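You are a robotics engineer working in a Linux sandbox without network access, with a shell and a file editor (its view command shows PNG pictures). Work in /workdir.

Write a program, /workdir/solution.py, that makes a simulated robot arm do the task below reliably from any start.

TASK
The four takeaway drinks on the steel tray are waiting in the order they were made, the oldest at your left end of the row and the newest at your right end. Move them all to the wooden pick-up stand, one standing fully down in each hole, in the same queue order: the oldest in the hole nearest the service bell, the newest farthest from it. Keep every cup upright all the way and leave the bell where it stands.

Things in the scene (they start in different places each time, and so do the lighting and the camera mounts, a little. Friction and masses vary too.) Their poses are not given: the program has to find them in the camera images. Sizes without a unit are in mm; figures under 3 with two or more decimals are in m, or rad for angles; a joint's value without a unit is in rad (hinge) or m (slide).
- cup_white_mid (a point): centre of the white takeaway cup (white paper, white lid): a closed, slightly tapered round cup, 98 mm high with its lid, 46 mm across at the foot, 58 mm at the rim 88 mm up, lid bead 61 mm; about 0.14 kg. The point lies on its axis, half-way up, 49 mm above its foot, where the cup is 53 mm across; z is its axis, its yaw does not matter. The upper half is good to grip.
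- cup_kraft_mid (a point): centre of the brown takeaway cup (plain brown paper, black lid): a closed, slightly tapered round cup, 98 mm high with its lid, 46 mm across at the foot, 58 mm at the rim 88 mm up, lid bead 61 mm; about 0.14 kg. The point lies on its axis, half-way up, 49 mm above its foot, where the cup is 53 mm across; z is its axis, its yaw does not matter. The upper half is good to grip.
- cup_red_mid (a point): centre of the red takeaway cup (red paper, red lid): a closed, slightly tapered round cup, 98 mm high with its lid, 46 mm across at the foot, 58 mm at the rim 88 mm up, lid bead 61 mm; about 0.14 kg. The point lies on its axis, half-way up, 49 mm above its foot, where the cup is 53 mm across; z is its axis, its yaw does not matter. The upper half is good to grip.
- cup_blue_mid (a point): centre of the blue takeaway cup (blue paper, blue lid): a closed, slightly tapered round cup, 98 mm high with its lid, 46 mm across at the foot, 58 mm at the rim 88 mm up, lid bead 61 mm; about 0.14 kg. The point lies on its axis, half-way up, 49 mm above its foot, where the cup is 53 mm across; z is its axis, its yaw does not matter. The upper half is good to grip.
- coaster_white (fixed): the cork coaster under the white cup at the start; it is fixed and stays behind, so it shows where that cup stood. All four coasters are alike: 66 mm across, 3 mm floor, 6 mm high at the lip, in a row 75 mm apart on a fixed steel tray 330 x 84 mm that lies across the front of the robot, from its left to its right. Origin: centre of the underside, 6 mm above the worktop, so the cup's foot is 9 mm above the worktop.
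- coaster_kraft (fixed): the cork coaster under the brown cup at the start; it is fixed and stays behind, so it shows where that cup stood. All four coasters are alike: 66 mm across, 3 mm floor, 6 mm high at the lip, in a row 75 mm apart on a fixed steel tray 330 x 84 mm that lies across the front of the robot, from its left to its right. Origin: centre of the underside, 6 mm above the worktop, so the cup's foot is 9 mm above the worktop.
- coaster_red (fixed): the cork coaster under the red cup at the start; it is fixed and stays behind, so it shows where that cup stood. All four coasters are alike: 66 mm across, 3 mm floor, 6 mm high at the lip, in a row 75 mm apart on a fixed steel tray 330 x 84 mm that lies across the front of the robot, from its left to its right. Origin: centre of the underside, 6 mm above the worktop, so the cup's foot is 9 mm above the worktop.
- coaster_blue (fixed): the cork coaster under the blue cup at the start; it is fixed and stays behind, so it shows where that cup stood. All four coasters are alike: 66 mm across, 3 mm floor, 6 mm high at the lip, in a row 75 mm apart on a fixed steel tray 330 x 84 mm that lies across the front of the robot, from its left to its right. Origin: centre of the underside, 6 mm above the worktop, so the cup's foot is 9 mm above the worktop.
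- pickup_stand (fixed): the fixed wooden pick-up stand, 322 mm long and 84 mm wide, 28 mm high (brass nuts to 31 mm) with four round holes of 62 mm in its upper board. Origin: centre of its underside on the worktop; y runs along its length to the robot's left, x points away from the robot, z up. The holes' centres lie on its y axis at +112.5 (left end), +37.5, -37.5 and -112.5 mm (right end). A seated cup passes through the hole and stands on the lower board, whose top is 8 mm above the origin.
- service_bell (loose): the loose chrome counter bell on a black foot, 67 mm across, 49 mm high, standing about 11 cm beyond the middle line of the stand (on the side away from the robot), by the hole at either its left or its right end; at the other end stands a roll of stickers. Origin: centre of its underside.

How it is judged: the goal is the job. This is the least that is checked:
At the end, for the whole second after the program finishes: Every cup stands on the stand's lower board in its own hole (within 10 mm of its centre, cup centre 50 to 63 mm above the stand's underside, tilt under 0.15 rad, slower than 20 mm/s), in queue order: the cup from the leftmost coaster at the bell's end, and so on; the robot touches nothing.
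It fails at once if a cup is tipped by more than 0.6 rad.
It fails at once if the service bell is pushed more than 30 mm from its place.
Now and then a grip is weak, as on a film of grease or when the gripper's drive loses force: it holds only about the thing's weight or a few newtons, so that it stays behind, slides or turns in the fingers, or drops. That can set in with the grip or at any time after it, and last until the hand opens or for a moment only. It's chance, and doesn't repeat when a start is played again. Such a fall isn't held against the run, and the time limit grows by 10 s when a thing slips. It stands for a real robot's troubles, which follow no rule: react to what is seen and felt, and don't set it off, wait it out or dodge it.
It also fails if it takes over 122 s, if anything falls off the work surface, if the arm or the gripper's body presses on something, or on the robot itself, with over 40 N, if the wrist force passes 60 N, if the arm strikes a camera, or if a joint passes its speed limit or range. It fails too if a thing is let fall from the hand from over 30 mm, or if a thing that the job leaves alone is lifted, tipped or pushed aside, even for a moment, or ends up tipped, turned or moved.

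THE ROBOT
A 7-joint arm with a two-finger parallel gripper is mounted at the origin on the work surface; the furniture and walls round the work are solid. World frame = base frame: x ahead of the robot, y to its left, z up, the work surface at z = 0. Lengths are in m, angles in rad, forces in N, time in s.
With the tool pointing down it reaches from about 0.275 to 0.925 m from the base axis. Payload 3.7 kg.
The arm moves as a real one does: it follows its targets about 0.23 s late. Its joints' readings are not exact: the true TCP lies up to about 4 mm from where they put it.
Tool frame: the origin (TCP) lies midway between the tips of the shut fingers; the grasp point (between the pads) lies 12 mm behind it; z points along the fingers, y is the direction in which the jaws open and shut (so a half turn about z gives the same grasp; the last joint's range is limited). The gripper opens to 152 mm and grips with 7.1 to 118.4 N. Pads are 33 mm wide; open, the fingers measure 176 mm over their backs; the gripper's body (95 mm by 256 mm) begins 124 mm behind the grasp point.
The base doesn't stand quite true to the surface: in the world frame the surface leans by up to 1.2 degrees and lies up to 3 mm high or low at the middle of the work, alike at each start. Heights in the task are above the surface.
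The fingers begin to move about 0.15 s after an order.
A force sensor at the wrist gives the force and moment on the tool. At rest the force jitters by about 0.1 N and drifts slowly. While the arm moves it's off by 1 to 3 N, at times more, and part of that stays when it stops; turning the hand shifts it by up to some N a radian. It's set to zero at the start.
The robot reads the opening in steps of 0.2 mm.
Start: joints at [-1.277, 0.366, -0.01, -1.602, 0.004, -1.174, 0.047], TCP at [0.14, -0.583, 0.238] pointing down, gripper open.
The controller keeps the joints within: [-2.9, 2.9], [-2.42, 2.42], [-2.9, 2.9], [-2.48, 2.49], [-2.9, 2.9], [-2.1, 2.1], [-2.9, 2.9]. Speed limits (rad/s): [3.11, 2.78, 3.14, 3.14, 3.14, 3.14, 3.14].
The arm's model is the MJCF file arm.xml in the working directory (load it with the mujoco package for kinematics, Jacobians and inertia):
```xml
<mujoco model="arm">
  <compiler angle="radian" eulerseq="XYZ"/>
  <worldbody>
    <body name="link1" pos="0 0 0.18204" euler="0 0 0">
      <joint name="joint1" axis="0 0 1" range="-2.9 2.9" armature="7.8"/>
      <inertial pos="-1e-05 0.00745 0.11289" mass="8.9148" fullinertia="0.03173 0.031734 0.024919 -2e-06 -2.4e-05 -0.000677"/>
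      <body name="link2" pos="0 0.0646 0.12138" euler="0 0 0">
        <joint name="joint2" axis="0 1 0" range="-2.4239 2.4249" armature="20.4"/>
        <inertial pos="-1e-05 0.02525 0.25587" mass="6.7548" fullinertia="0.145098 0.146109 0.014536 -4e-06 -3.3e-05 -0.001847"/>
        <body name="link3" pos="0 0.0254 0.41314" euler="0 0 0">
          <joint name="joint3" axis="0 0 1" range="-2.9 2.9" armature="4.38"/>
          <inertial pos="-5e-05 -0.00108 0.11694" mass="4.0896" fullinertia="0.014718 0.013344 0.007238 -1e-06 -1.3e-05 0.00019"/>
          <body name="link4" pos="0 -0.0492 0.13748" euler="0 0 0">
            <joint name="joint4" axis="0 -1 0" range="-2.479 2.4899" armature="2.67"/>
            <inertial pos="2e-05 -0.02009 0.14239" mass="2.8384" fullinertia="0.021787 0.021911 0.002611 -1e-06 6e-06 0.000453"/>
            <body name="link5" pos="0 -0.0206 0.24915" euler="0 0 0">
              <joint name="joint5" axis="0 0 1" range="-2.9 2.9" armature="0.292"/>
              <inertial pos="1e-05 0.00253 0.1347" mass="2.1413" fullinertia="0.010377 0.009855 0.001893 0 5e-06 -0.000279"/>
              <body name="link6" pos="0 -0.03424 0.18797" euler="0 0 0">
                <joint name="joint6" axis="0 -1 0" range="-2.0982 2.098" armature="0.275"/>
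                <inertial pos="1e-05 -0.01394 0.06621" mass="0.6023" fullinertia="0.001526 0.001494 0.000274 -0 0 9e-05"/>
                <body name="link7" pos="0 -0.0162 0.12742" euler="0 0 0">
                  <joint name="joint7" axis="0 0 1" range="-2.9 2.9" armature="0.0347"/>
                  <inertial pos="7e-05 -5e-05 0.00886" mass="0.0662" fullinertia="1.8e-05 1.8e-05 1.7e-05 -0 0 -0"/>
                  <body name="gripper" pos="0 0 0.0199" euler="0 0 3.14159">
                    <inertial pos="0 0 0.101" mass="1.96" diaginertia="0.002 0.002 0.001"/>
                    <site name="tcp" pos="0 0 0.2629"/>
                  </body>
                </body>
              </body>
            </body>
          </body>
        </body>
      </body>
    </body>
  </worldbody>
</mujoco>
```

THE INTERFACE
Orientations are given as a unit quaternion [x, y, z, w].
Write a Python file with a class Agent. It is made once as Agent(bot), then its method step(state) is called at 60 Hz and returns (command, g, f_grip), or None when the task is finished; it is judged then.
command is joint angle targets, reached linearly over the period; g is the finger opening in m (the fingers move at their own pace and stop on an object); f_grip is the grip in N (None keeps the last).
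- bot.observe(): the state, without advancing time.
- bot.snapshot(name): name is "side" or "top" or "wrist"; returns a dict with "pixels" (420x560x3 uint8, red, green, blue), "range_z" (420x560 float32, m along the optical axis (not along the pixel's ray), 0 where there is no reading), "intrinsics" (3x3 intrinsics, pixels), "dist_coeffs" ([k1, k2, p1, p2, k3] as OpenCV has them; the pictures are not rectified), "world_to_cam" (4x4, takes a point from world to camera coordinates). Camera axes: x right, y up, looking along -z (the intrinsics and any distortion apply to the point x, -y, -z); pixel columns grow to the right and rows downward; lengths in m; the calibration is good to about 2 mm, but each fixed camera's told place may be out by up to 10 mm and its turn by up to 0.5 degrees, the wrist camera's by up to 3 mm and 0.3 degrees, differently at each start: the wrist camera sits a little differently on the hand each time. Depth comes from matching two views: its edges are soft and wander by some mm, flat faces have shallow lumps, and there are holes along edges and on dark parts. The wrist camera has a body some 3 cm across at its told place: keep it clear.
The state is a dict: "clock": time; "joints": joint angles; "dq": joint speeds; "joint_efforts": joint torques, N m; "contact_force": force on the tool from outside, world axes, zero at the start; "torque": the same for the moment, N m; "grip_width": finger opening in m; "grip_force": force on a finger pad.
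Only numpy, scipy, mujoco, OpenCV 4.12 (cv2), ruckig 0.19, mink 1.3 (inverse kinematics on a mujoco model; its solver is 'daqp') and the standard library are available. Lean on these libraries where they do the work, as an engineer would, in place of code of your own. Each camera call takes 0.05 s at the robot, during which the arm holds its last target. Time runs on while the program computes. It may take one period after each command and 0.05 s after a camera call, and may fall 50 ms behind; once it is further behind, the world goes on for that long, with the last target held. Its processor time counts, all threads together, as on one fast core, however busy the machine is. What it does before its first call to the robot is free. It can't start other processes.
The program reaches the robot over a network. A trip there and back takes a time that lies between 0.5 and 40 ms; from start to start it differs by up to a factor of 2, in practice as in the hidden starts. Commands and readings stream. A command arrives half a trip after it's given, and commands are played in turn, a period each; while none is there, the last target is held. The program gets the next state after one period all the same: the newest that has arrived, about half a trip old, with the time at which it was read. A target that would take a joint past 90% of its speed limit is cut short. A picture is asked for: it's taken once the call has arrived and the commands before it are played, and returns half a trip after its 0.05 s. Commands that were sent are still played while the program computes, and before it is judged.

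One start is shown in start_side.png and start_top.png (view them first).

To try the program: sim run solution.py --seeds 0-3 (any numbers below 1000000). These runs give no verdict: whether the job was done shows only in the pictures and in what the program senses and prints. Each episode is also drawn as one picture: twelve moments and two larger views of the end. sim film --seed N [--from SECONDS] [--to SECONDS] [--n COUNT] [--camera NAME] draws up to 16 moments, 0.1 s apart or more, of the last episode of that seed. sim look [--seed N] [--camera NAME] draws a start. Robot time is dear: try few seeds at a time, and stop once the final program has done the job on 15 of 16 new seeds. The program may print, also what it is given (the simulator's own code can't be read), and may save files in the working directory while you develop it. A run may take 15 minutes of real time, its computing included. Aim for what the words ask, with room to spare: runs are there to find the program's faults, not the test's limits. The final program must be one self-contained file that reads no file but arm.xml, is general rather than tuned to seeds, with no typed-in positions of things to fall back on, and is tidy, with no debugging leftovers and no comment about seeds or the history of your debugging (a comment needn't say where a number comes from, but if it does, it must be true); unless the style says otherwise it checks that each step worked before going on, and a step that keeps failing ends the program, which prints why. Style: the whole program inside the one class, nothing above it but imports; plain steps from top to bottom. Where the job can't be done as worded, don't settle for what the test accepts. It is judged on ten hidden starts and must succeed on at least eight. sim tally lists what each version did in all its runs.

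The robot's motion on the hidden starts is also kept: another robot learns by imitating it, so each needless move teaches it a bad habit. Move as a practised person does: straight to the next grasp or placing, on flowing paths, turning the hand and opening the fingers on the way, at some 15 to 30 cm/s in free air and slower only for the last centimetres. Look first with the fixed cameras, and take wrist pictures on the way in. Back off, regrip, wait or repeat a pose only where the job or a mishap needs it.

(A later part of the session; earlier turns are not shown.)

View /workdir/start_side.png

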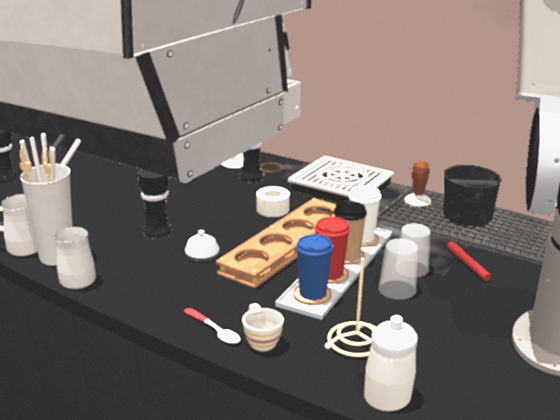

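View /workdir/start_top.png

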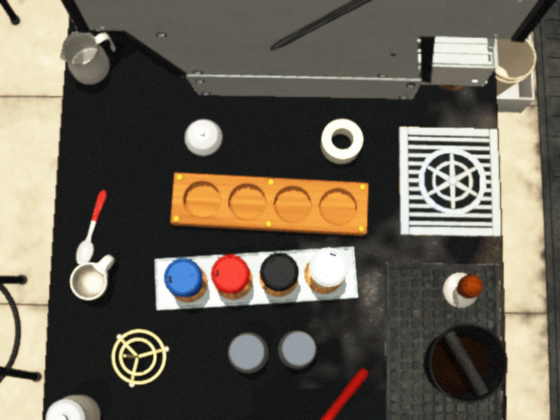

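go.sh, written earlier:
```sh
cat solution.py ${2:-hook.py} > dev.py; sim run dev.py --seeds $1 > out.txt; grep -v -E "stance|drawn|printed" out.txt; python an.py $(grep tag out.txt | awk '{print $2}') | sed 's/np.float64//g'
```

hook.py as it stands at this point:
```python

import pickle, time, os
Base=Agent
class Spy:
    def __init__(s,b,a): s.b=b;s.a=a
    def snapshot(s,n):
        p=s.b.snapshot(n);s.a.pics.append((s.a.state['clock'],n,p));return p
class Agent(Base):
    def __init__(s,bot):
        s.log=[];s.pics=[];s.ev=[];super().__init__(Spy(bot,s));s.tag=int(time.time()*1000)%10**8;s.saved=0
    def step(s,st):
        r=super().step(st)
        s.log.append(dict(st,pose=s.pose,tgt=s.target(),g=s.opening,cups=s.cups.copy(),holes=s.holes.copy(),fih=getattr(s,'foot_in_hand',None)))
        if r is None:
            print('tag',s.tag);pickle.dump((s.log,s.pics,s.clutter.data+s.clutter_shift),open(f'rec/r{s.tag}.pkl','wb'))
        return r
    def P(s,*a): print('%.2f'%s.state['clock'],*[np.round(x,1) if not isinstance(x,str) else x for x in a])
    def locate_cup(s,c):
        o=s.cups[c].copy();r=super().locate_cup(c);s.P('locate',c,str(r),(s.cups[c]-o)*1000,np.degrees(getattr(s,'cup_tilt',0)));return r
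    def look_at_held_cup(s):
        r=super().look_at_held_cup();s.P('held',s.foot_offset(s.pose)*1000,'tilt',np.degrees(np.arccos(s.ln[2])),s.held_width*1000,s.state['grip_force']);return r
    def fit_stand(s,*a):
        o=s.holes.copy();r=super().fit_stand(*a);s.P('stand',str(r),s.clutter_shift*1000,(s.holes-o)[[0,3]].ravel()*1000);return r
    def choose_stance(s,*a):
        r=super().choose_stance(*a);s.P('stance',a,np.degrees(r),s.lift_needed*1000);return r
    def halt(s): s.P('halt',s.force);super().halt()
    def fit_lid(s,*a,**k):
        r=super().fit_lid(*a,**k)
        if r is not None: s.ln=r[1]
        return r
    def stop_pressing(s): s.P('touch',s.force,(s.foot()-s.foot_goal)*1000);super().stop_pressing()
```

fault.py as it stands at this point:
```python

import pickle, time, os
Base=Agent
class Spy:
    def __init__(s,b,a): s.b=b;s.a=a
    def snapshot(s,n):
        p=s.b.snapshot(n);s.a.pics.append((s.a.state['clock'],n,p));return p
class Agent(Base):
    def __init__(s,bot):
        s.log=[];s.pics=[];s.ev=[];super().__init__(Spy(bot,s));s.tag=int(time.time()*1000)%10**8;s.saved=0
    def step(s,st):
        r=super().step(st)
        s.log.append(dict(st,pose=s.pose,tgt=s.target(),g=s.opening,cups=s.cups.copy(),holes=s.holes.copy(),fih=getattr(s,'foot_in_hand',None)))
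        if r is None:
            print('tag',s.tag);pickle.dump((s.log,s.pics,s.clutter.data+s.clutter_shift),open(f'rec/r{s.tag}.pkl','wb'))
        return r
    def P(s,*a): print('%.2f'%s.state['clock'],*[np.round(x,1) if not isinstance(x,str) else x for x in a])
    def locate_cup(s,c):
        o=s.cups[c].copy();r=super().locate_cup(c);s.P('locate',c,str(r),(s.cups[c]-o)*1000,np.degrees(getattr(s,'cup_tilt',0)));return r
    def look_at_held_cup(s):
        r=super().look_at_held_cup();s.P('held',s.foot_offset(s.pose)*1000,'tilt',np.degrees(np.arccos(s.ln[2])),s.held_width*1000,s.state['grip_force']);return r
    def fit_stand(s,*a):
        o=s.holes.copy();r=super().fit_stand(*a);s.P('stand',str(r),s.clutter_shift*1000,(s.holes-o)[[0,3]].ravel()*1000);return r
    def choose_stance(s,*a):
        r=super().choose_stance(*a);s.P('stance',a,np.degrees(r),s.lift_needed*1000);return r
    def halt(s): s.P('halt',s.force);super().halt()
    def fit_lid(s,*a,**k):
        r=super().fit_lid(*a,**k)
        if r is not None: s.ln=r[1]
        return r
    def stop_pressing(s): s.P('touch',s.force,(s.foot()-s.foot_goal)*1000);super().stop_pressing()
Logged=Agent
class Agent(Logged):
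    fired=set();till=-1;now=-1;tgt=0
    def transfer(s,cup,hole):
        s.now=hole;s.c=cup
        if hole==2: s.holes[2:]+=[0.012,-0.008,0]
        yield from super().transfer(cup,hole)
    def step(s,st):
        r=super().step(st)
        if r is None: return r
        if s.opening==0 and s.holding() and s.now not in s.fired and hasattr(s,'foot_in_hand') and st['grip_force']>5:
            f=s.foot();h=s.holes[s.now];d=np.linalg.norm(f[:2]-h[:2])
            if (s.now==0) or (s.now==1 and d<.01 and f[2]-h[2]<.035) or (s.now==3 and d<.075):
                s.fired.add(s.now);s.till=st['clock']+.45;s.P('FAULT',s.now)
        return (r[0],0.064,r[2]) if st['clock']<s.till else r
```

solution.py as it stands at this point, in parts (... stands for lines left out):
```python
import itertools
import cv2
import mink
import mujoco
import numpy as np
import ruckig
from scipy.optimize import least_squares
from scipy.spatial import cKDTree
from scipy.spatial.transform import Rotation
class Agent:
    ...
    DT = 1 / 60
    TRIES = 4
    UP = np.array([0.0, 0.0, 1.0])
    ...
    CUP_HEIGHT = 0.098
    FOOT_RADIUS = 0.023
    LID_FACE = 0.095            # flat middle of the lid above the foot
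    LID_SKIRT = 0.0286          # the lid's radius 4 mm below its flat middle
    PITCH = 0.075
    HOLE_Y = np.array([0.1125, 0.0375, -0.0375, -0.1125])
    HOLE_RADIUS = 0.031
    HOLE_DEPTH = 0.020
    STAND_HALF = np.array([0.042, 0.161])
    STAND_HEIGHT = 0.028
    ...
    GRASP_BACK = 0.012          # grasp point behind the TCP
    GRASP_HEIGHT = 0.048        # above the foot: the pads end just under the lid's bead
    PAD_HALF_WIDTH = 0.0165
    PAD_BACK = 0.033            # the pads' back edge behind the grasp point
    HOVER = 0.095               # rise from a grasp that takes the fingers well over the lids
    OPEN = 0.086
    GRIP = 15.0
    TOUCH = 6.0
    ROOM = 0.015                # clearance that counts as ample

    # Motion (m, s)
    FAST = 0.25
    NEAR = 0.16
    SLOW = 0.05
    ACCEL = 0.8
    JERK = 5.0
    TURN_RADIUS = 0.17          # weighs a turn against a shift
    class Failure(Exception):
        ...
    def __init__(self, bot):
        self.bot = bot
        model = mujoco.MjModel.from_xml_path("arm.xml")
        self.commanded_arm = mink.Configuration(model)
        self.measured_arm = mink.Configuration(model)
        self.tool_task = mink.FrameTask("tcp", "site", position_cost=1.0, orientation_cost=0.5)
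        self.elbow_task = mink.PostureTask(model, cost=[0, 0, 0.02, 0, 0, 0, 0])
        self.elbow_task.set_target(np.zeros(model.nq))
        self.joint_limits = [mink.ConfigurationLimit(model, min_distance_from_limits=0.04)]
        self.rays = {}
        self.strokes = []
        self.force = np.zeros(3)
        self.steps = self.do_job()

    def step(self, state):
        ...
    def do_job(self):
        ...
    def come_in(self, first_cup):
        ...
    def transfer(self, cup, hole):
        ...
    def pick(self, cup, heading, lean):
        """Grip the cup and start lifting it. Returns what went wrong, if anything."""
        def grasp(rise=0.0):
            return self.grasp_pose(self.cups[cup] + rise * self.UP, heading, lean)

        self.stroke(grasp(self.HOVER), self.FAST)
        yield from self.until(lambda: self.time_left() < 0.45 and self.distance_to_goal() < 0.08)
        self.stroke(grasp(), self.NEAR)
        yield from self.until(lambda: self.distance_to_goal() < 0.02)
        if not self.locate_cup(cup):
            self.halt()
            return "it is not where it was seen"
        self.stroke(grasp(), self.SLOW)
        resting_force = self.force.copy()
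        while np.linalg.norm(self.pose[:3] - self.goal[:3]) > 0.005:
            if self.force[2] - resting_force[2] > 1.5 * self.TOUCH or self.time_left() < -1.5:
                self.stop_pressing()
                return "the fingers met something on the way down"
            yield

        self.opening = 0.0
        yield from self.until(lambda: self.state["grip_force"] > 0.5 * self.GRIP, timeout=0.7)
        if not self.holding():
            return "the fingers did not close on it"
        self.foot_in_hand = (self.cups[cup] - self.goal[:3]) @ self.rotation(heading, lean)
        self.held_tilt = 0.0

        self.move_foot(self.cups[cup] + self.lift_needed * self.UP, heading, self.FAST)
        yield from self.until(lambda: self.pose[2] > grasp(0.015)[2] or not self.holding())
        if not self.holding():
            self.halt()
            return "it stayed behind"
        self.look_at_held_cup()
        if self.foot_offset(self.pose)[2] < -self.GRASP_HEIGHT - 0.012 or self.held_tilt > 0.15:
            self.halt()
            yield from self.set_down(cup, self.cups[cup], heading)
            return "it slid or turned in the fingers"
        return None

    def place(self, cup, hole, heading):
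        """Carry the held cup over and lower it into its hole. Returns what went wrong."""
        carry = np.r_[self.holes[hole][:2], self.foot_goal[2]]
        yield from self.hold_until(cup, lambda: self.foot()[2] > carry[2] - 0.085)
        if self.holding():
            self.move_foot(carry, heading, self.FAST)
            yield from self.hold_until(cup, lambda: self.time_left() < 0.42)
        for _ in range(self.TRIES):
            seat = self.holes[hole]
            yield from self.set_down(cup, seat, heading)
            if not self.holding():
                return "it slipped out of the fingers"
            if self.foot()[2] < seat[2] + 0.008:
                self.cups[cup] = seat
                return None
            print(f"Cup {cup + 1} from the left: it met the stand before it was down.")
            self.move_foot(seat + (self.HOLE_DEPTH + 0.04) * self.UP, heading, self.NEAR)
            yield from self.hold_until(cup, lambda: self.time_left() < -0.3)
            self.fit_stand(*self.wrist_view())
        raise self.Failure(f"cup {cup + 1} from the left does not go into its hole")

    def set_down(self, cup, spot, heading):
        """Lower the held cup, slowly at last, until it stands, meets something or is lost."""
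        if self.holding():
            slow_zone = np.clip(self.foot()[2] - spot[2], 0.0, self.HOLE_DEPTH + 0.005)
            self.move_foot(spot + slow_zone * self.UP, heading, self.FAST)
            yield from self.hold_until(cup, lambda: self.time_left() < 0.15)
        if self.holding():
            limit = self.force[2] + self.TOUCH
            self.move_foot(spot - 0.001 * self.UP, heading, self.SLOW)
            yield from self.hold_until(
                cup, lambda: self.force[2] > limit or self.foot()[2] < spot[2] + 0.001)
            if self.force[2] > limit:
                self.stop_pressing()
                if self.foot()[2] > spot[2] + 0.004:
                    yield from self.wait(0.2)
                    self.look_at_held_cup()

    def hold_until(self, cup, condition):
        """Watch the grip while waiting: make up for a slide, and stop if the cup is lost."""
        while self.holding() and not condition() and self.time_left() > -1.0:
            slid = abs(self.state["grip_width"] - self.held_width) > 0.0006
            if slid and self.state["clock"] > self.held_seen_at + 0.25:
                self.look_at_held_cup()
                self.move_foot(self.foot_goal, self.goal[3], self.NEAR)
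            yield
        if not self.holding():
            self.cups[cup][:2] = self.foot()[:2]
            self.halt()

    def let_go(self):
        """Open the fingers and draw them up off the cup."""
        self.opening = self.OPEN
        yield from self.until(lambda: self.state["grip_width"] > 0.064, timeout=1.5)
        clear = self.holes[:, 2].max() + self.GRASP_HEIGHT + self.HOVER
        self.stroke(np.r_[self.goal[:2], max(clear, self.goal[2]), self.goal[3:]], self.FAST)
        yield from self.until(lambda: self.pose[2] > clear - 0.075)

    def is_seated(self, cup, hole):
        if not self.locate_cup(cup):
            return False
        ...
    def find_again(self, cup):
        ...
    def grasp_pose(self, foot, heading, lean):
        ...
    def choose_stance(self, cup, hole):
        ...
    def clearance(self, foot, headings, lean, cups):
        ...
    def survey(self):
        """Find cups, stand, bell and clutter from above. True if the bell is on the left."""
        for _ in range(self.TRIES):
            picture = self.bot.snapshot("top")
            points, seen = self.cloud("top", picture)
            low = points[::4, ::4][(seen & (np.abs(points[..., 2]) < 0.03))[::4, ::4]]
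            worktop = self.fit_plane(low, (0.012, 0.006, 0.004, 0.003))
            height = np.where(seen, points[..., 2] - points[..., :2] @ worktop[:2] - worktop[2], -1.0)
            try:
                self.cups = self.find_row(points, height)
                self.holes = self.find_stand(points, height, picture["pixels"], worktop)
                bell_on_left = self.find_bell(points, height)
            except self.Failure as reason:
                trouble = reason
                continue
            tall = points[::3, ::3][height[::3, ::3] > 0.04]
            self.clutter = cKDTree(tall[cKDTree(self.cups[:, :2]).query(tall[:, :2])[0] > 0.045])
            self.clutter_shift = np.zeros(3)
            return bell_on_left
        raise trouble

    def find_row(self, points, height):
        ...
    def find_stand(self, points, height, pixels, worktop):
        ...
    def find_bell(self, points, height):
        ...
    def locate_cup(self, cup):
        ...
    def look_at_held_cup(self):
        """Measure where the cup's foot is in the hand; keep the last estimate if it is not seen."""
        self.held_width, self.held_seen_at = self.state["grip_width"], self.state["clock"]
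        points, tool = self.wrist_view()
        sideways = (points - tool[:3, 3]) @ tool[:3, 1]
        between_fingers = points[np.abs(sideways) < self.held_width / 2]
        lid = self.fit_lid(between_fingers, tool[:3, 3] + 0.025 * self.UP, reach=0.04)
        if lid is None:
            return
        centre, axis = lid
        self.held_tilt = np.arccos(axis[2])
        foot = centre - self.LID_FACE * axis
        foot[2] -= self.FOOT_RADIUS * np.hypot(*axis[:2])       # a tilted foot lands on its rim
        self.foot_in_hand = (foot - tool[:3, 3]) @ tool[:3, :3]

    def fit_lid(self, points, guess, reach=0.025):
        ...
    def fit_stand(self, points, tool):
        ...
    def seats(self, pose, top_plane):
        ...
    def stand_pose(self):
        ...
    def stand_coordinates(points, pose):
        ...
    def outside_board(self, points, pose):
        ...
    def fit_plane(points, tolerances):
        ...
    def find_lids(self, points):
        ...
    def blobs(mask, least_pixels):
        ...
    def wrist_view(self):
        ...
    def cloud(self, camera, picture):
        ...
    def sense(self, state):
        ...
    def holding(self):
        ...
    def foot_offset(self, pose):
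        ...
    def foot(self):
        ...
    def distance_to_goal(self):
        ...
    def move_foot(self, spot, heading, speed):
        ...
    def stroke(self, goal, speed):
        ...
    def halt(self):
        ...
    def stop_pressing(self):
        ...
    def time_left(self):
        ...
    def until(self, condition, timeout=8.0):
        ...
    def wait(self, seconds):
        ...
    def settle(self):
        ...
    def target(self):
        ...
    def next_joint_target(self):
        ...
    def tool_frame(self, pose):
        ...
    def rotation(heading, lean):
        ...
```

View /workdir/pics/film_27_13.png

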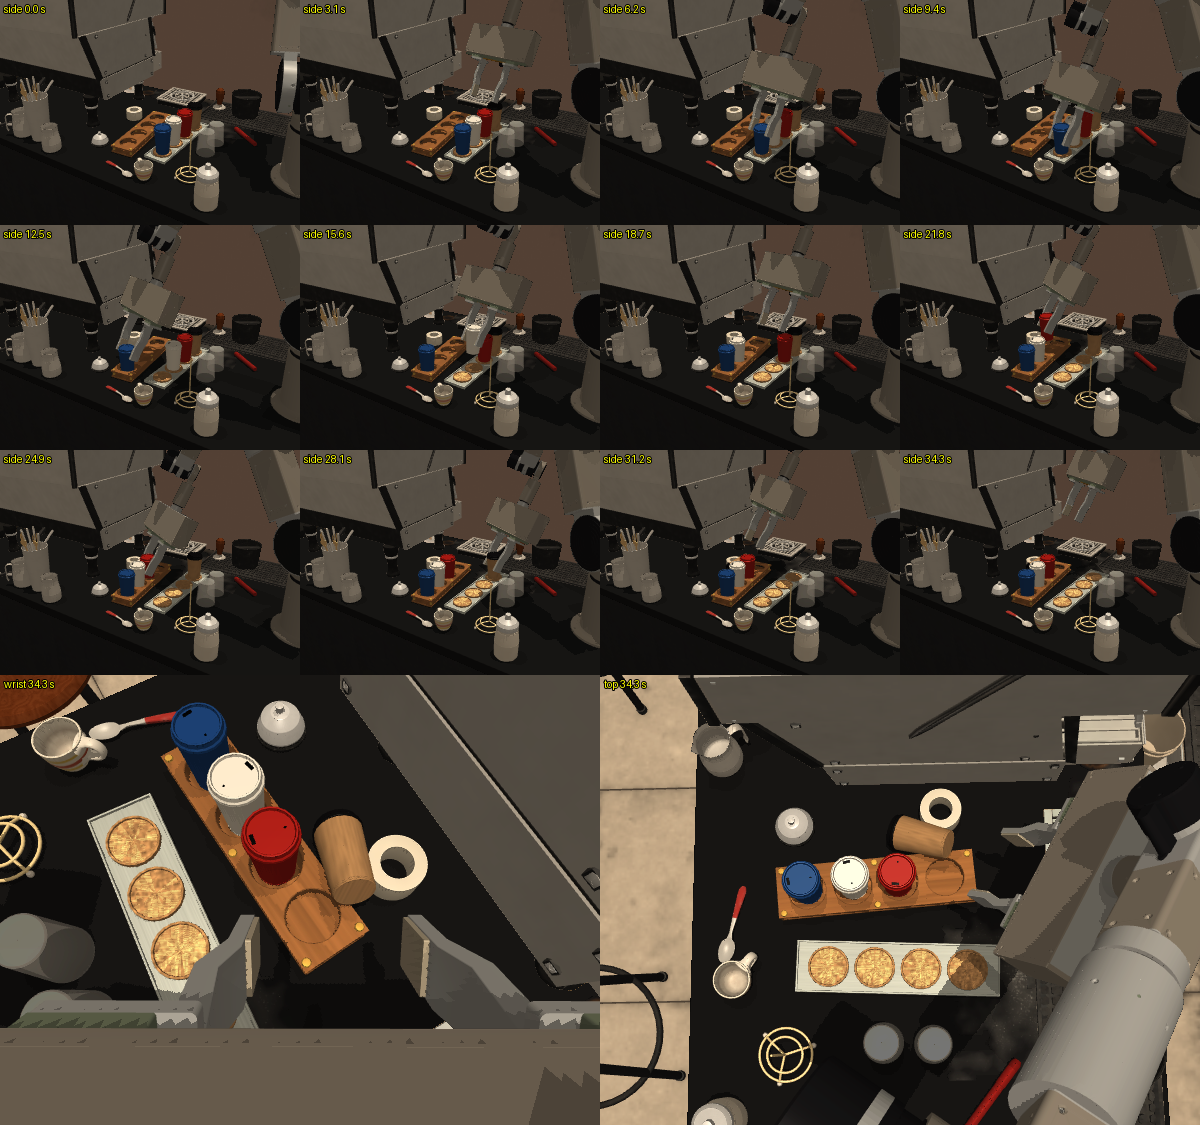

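```bash
cd /workdir; python - <<'E'
s=open('solution.py').read()
def rep(a,b):
    global s
    assert s.count(a)==1,(a,s.count(a));s=s.replace(a,b)
a=s.index("    def set_down");b=s.index("    def let_go")
s=s[:a]+'''    def set_down(self, cup, spot, heading):
        """Lower the held cup, slowly at last, until it stands, meets something or is lost."""
        free_force = self.force[2]

        def pressing():
            return self.force[2] - free_force > self.TOUCH

        if self.holding():
            slow_zone = np.clip(self.foot()[2] - spot[2], 0.0, self.HOLE_DEPTH + 0.005)
            self.move_foot(spot + slow_zone * self.UP, heading, self.FAST)
            yield from self.hold_until(cup, lambda: pressing() or self.time_left() < 0.15)
        if self.holding() and not pressing():
            self.move_foot(spot - 0.001 * self.UP, heading, self.SLOW)
            yield from self.hold_until(cup, lambda: pressing() or self.foot()[2] < spot[2] + 0.001)
        if pressing():
            self.stop_pressing()
            if self.foot()[2] > spot[2] + 0.004:
                yield from self.wait(0.2)
                self.look_at_held_cup()

    def hold_until(self, cup, condition):
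        """Watch the grip while waiting: make up for a slide, and stop if the cup is lost."""
        while self.holding() and not condition() and self.time_left() > -1.0:
            then, now = self.held_state, self.state
            changed = (abs(now["grip_width"] - then["grip_width"]) > 0.0006
                       or now["grip_force"] - then["grip_force"] > 0.5 * self.GRIP)
            if changed and now["clock"] > then["clock"] + 0.25:
                self.look_at_held_cup()
                self.move_foot(self.foot_goal, self.goal[3], self.NEAR)
            yield
        if not self.holding():
            self.cups[cup][:2] = self.foot()[:2]
            self.halt()

'''+s[b:]
rep("TOUCH = 6.0","TOUCH = 8.0                 # rise in upward force that means contact")
rep("> 1.5 * self.TOUCH or","> self.TOUCH or")
rep("""        self.held_width, self.held_seen_at = self.state["grip_width"], self.state["clock"]
""","""        self.held_state = self.state
""")
rep("< self.held_width / 2]",'< self.state["grip_width"] / 2]')
rep("""            self.halt()
            yield from self.set_down(cup""","""            self.halt()
            yield from self.settle()
            self.look_at_held_cup()
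            yield from self.set_down(cup""")
rep("""            self.move_foot(seat + (self.HOLE_DEPTH + 0.04) * self.UP, heading, self.NEAR)
""","""            self.move_foot(self.foot() + 0.04 * self.UP, heading, self.NEAR)
""")
rep("""            self.fit_stand(*self.wrist_view())
        raise""","""            self.fit_stand(*self.wrist_view())
        raise""")
rep("""        self.rays = {}
        self.strokes = []
        self.force = np.zeros(3)
""","""
        self.state = self.pose = None       # the latest readings, and the hand pose they give
        self.force = np.zeros(3)
        self.goal = self.opening = None     # where the hand and the fingers are sent
        self.strokes = []
        self.rays = {}
        self.camera_mount = None            # from the grasp frame to the wrist camera
        self.cups = self.holes = None       # both numbered from the left
        self.cup_tilt = None                # of the standing cup seen last
        self.clutter = None                 # as the top camera sees it
        self.clutter_shift = np.zeros(3)    # from the top camera's frame to the wrist camera's
        self.lift_needed = self.foot_goal = None
        self.foot_in_hand = self.held_tilt = self.held_state = None
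""")
rep("            self.clutter_shift = np.zeros(3)\n            return","            return")
rep("self.held_state = self.state\n","self.held_state = dict(self.state)\n")
open('solution.py','w').write(s)
h=open('hook.py').read().replace("s.held_width*1000","s.state['grip_width']*1000").replace("getattr(s,'cup_tilt',0)","s.cup_tilt or 0")
open('hook.py','w').write(h)
f=open('fault.py').read();f=h+f[f.index('Logged=Agent'):].replace(" or (s.now==3 and d<.075)","").replace("hasattr(s,'foot_in_hand')","s.foot_in_hand is not None")
open('fault.py','w').write(f)
E
bash go.sh 15-15 fault.py; python an.py $(grep tag out.txt | awk '{print $2}') >/dev/null; sed -n 60,290p solution.py
```

View /workdir/a.png

```text
seed 15: ran (33.82 s, 0.07 s of it while the program computed)
  peaks (forces smoothed over 0.04 s; joint_speed as a share of its limit): {'wrist_N': 28.92, 'joint_speed': 0.54}
    2.36 stand True [ 0.3 -7.2  1.1] [ 1.6 -4.6 -1.7 -1.3 -4.8 -0.8]
    3.71 locate 0 True [0.1 0.3 0.5] 0.3
    4.88 FAULT 0
    5.39 held [  5.7  -6.9 -65.4] tilt 3.5 63.9 0.1
    5.39 halt [-1.  -1.2 -0.8]
    6.41 held [  3.8  -7.7 -70.6] tilt 5.9 58.7 15.1
    Cup 1 from the left: it slid or turned in the fingers.
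    7.94 locate 0 True [-0.7  2.5 -0. ] 1.0
    8.18 locate 0 True [ 0.3 -1.1 -0.2] 0.2
    10.27 held [ -2.3  -6.3 -48.9] tilt 0.3 56.1 14.7
    12.22 touch [ 1.6 -2.4 10.5] [0.1 2.7 2.8]
    12.97 locate 0 True [-1.8  3.   2. ] 0.1
    14.10 locate 1 True [-1.8  0.5  1. ] 0.4
    15.76 held [ -2.   -5.9 -49.5] tilt 0.7 56.1 14.1
    17.11 FAULT 1
    17.27 held [ -2.   -6.2 -49.9] tilt 1.2 56.9 0.6
    17.54 held [ -2.8  -4.8 -61.4] tilt 0.2 63.9 0.0
    18.14 locate 1 True [0.1 1.2 1.6] 0.1
    19.29 locate 2 True [-0.8 -0.9  1. ] 0.1
    20.95 held [ -1.7  -5.7 -49.4] tilt 0.8 55.8 14.7
    22.65 touch [-2.2 -1.7  9.9] [ 1.4 -0.4 21. ]
    22.85 held [ -1.6  -8.7 -46.7] tilt 3.0 55.5 14.1
    Cup 3 from the left: it met the stand before it was down.
    23.83 stand True [ 0.3 -7.2  1.1] [  0.6   3.4   2.2 -11.7  11.4   1.8]
    26.00 locate 2 True [-0.6  0.8 -0.6] 0.2
    27.23 locate 3 True [0.4 0.6 0.7] 0.4
    28.88 held [ -1.7  -6.3 -49.4] tilt 0.9 55.8 14.7
    31.77 locate 3 True [-0.6 -0.5 -0.8] 0.2
    Done: all four cups stand in their holes in queue order.
    tag 16052007
1 run
16052007 min clear fingers/cups, cup/cups, hand/clutter [((-0.4), (7.31)), ((11.1), (25.42)), ((19.8), (30.39))]
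        """A step that cannot be completed."""

    def __init__(self, bot):
        self.bot = bot
        model = mujoco.MjModel.from_xml_path("arm.xml")
        self.commanded_arm = mink.Configuration(model)
        self.measured_arm = mink.Configuration(model)
        self.tool_task = mink.FrameTask("tcp", "site", position_cost=1.0, orientation_cost=0.5)
        self.elbow_task = mink.PostureTask(model, cost=[0, 0, 0.02, 0, 0, 0, 0])
        self.elbow_task.set_target(np.zeros(model.nq))
        self.joint_limits = [mink.ConfigurationLimit(model, min_distance_from_limits=0.04)]

        self.state = self.pose = None       # the latest readings, and the hand pose they give
        self.force = np.zeros(3)
        self.goal = self.opening = None     # where the hand and the fingers are sent
        self.strokes = []
        self.rays = {}
        self.camera_mount = None            # from the grasp frame to the wrist camera
        self.cups = self.holes = None       # both numbered from the left
        self.cup_tilt = None                # of the standing cup seen last
        self.clutter = None                 # as the top camera sees it
        self.clutter_shift = np.zeros(3)    # from the top camera's frame to the wrist camera's
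        self.lift_needed = self.foot_goal = None
        self.foot_in_hand = self.held_tilt = self.held_state = None
        self.steps = self.do_job()

    def step(self, state):
        self.sense(state)
        try:
            next(self.steps)
        except StopIteration:
            print("Done: all four cups stand in their holes in queue order.")
            return None
        except self.Failure as reason:
            print(f"Stopped: {reason}.")
            return None
        return self.next_joint_target(), self.opening, self.GRIP

    # ------------------------------------------------------------------ the job

    def do_job(self):
        self.commanded_arm.update(self.state["joints"])
        self.goal = self.pose.copy()
        self.opening = self.state["grip_width"]
        self.camera_mount = self.bot.snapshot("wrist")["world_to_cam"] @ self.tool_frame(self.pose)

        bell_on_left = self.survey()
        queue = [0, 1, 2, 3] if bell_on_left else [3, 2, 1, 0]
        yield from self.come_in(queue[0])
        for hole, cup in enumerate(queue):
            yield from self.transfer(cup, hole)
        yield from self.settle()

    def come_in(self, first_cup):
        """Swing in towards the row's right end and measure cups and stand on the way."""
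        lean, heading, _ = self.choose_stance(first_cup, 0)
        self.opening = self.OPEN
        self.stroke(np.r_[self.goal[:3], heading, lean], self.FAST)
        above = self.cups[-1] + (self.HOVER + 0.02) * self.UP
        self.stroke(self.grasp_pose(above, heading, lean), self.FAST)
        yield from self.until(lambda: self.time_left() < 0.5)
        for _ in range(self.TRIES):
            points, tool = self.wrist_view()
            yield
            lid = self.fit_lid(points, self.cups[-1] + self.LID_FACE * self.UP)
            if lid is not None:
                shift = lid[0] - self.LID_FACE * self.UP - self.cups[-1]
                self.cups += shift
                self.holes += shift
                self.clutter_shift += shift
                yield
                if self.fit_stand(points, tool):
                    return
            yield from self.wait(0.3)
        raise self.Failure("the wrist camera does not find the cups and the stand")

    def transfer(self, cup, hole):
        """Bring one cup to its hole, gripping it anew after any mishap."""
        for _ in range(self.TRIES):
            lean, pick_heading, place_heading = self.choose_stance(cup, hole)
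            trouble = yield from self.pick(cup, pick_heading, lean)
            if not trouble:
                trouble = yield from self.place(cup, hole, place_heading)
            yield from self.let_go()
            if not trouble and self.is_seated(cup, hole):
                return
            trouble = trouble or "it is not seated in its hole"
            print(f"Cup {cup + 1} from the left: {trouble}.")
            yield from self.find_again(cup)
            if self.is_seated(cup, hole):
                return
        raise self.Failure(f"cup {cup + 1} from the left was tried {self.TRIES} times; {trouble}")

    def pick(self, cup, heading, lean):
        """Grip the cup and start lifting it. Returns what went wrong, if anything."""
        def grasp(rise=0.0):
            return self.grasp_pose(self.cups[cup] + rise * self.UP, heading, lean)

        self.stroke(grasp(self.HOVER), self.FAST)
        yield from self.until(lambda: self.time_left() < 0.45 and self.distance_to_goal() < 0.08)
        self.stroke(grasp(), self.NEAR)
        yield from self.until(lambda: self.distance_to_goal() < 0.02)
        if not self.locate_cup(cup):
            self.halt()
            return "it is not where it was seen"
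        self.stroke(grasp(), self.SLOW)
        resting_force = self.force.copy()
        while np.linalg.norm(self.pose[:3] - self.goal[:3]) > 0.005:
            if self.force[2] - resting_force[2] > self.TOUCH or self.time_left() < -1.5:
                self.stop_pressing()
                return "the fingers met something on the way down"
            yield

        self.opening = 0.0
        yield from self.until(lambda: self.state["grip_force"] > 0.5 * self.GRIP, timeout=0.7)
        if not self.holding():
            return "the fingers did not close on it"
        self.foot_in_hand = (self.cups[cup] - self.goal[:3]) @ self.rotation(heading, lean)
        self.held_tilt = 0.0

        self.move_foot(self.cups[cup] + self.lift_needed * self.UP, heading, self.FAST)
        yield from self.until(lambda: self.pose[2] > grasp(0.015)[2] or not self.holding())
        if not self.holding():
            self.halt()
            return "it stayed behind"
        self.look_at_held_cup()
        if self.foot_offset(self.pose)[2] < -self.GRASP_HEIGHT - 0.012 or self.held_tilt > 0.15:
            self.halt()
            yield from self.settle()
            self.look_at_held_cup()
            yield from self.set_down(cup, self.cups[cup], heading)
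            return "it slid or turned in the fingers"
        return None

    def place(self, cup, hole, heading):
        """Carry the held cup over and lower it into its hole. Returns what went wrong."""
        carry = np.r_[self.holes[hole][:2], self.foot_goal[2]]
        yield from self.hold_until(cup, lambda: self.foot()[2] > carry[2] - 0.085)
        if self.holding():
            self.move_foot(carry, heading, self.FAST)
            yield from self.hold_until(cup, lambda: self.time_left() < 0.42)
        for _ in range(self.TRIES):
            seat = self.holes[hole]
            yield from self.set_down(cup, seat, heading)
            if not self.holding():
                return "it slipped out of the fingers"
            if self.foot()[2] < seat[2] + 0.008:
                self.cups[cup] = seat
                return None
            print(f"Cup {cup + 1} from the left: it met the stand before it was down.")
            self.move_foot(self.foot() + 0.04 * self.UP, heading, self.NEAR)
            yield from self.hold_until(cup, lambda: self.time_left() < -0.3)
            self.fit_stand(*self.wrist_view())
        raise self.Failure(f"cup {cup + 1} from the left does not go into its hole")

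    def set_down(self, cup, spot, heading):
        """Lower the held cup, slowly at last, until it stands, meets something or is lost."""
        free_force = self.force[2]

        def pressing():
            return self.force[2] - free_force > self.TOUCH

        if self.holding():
            slow_zone = np.clip(self.foot()[2] - spot[2], 0.0, self.HOLE_DEPTH + 0.005)
            self.move_foot(spot + slow_zone * self.UP, heading, self.FAST)
            yield from self.hold_until(cup, lambda: pressing() or self.time_left() < 0.15)
        if self.holding() and not pressing():
            self.move_foot(spot - 0.001 * self.UP, heading, self.SLOW)
            yield from self.hold_until(cup, lambda: pressing() or self.foot()[2] < spot[2] + 0.001)
        if pressing():
            self.stop_pressing()
            if self.foot()[2] > spot[2] + 0.004:
                yield from self.wait(0.2)
                self.look_at_held_cup()

    def hold_until(self, cup, condition):
        """Watch the grip while waiting: make up for a slide, and stop if the cup is lost."""
        while self.holding() and not condition() and self.time_left() > -1.0:
            then, now = self.held_state, self.state
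            changed = (abs(now["grip_width"] - then["grip_width"]) > 0.0006
                       or now["grip_force"] - then["grip_force"] > 0.5 * self.GRIP)
            if changed and now["clock"] > then["clock"] + 0.25:
                self.look_at_held_cup()
                self.move_foot(self.foot_goal, self.goal[3], self.NEAR)
            yield
        if not self.holding():
            self.cups[cup][:2] = self.foot()[:2]
            self.halt()

    def let_go(self):
        """Open the fingers and draw them up off the cup."""
        self.opening = self.OPEN
        yield from self.until(lambda: self.state["grip_width"] > 0.064, timeout=1.5)
        clear = self.holes[:, 2].max() + self.GRASP_HEIGHT + self.HOVER
        self.stroke(np.r_[self.goal[:2], max(clear, self.goal[2]), self.goal[3:]], self.FAST)
        yield from self.until(lambda: self.pose[2] > clear - 0.075)

    def is_seated(self, cup, hole):
        if not self.locate_cup(cup):
            return False
        error = self.cups[cup] - self.holes[hole]
        return np.hypot(*error[:2]) < 0.009 and abs(error[2]) < 0.004 and self.cup_tilt < 0.1

    def find_again(self, cup):
        """Look from above for a cup that got away: a lid that is none of the others'."""
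        others = np.delete(self.cups, cup, axis=0)
        for rise, step_back in ((0.03, 0.0), (0.08, 0.08)):
            heading = self.goal[3]
            xy = self.goal[:2] - step_back * np.array([np.cos(heading), np.sin(heading)])
            height = self.holes[:, 2].max() + self.GRASP_HEIGHT + self.HOVER + rise
            self.stroke(np.r_[xy, height, self.goal[3:]], self.FAST)
            yield from self.settle()
            points, _ = self.wrist_view()
            above_seat = points[:, 2] - self.holes[:, 2].mean()
            guesses = self.find_lids(points[(above_seat > 0.082) & (above_seat < 0.125)])
            guesses.sort(key=lambda lid: np.linalg.norm(lid[:2] - self.cups[cup][:2]))
            for guess in guesses:
                if np.linalg.norm(others[:, :2] - guess[:2], axis=1).min() < 0.04:
                    continue
                lid = self.fit_lid(points, guess)
                if lid is not None and np.linalg.norm(guess[:2] - self.cups[cup][:2]) < 0.10:
                    self.cups[cup] = lid[0] - self.LID_FACE * self.UP
                    return
        raise self.Failure(f"cup {cup + 1} from the left is no longer to be seen standing upright")

    # ------------------------------------------------------------------ planning

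    def grasp_pose(self, foot, heading, lean):
        """The cup's axis crosses the pads' back edge; on their steep side edge it would pivot."""
        top_corner = self.PAD_HALF_WIDTH * np.cos(lean) - self.PAD_BACK * np.sin(lean)
        ahead = 0.005 - top_corner
```

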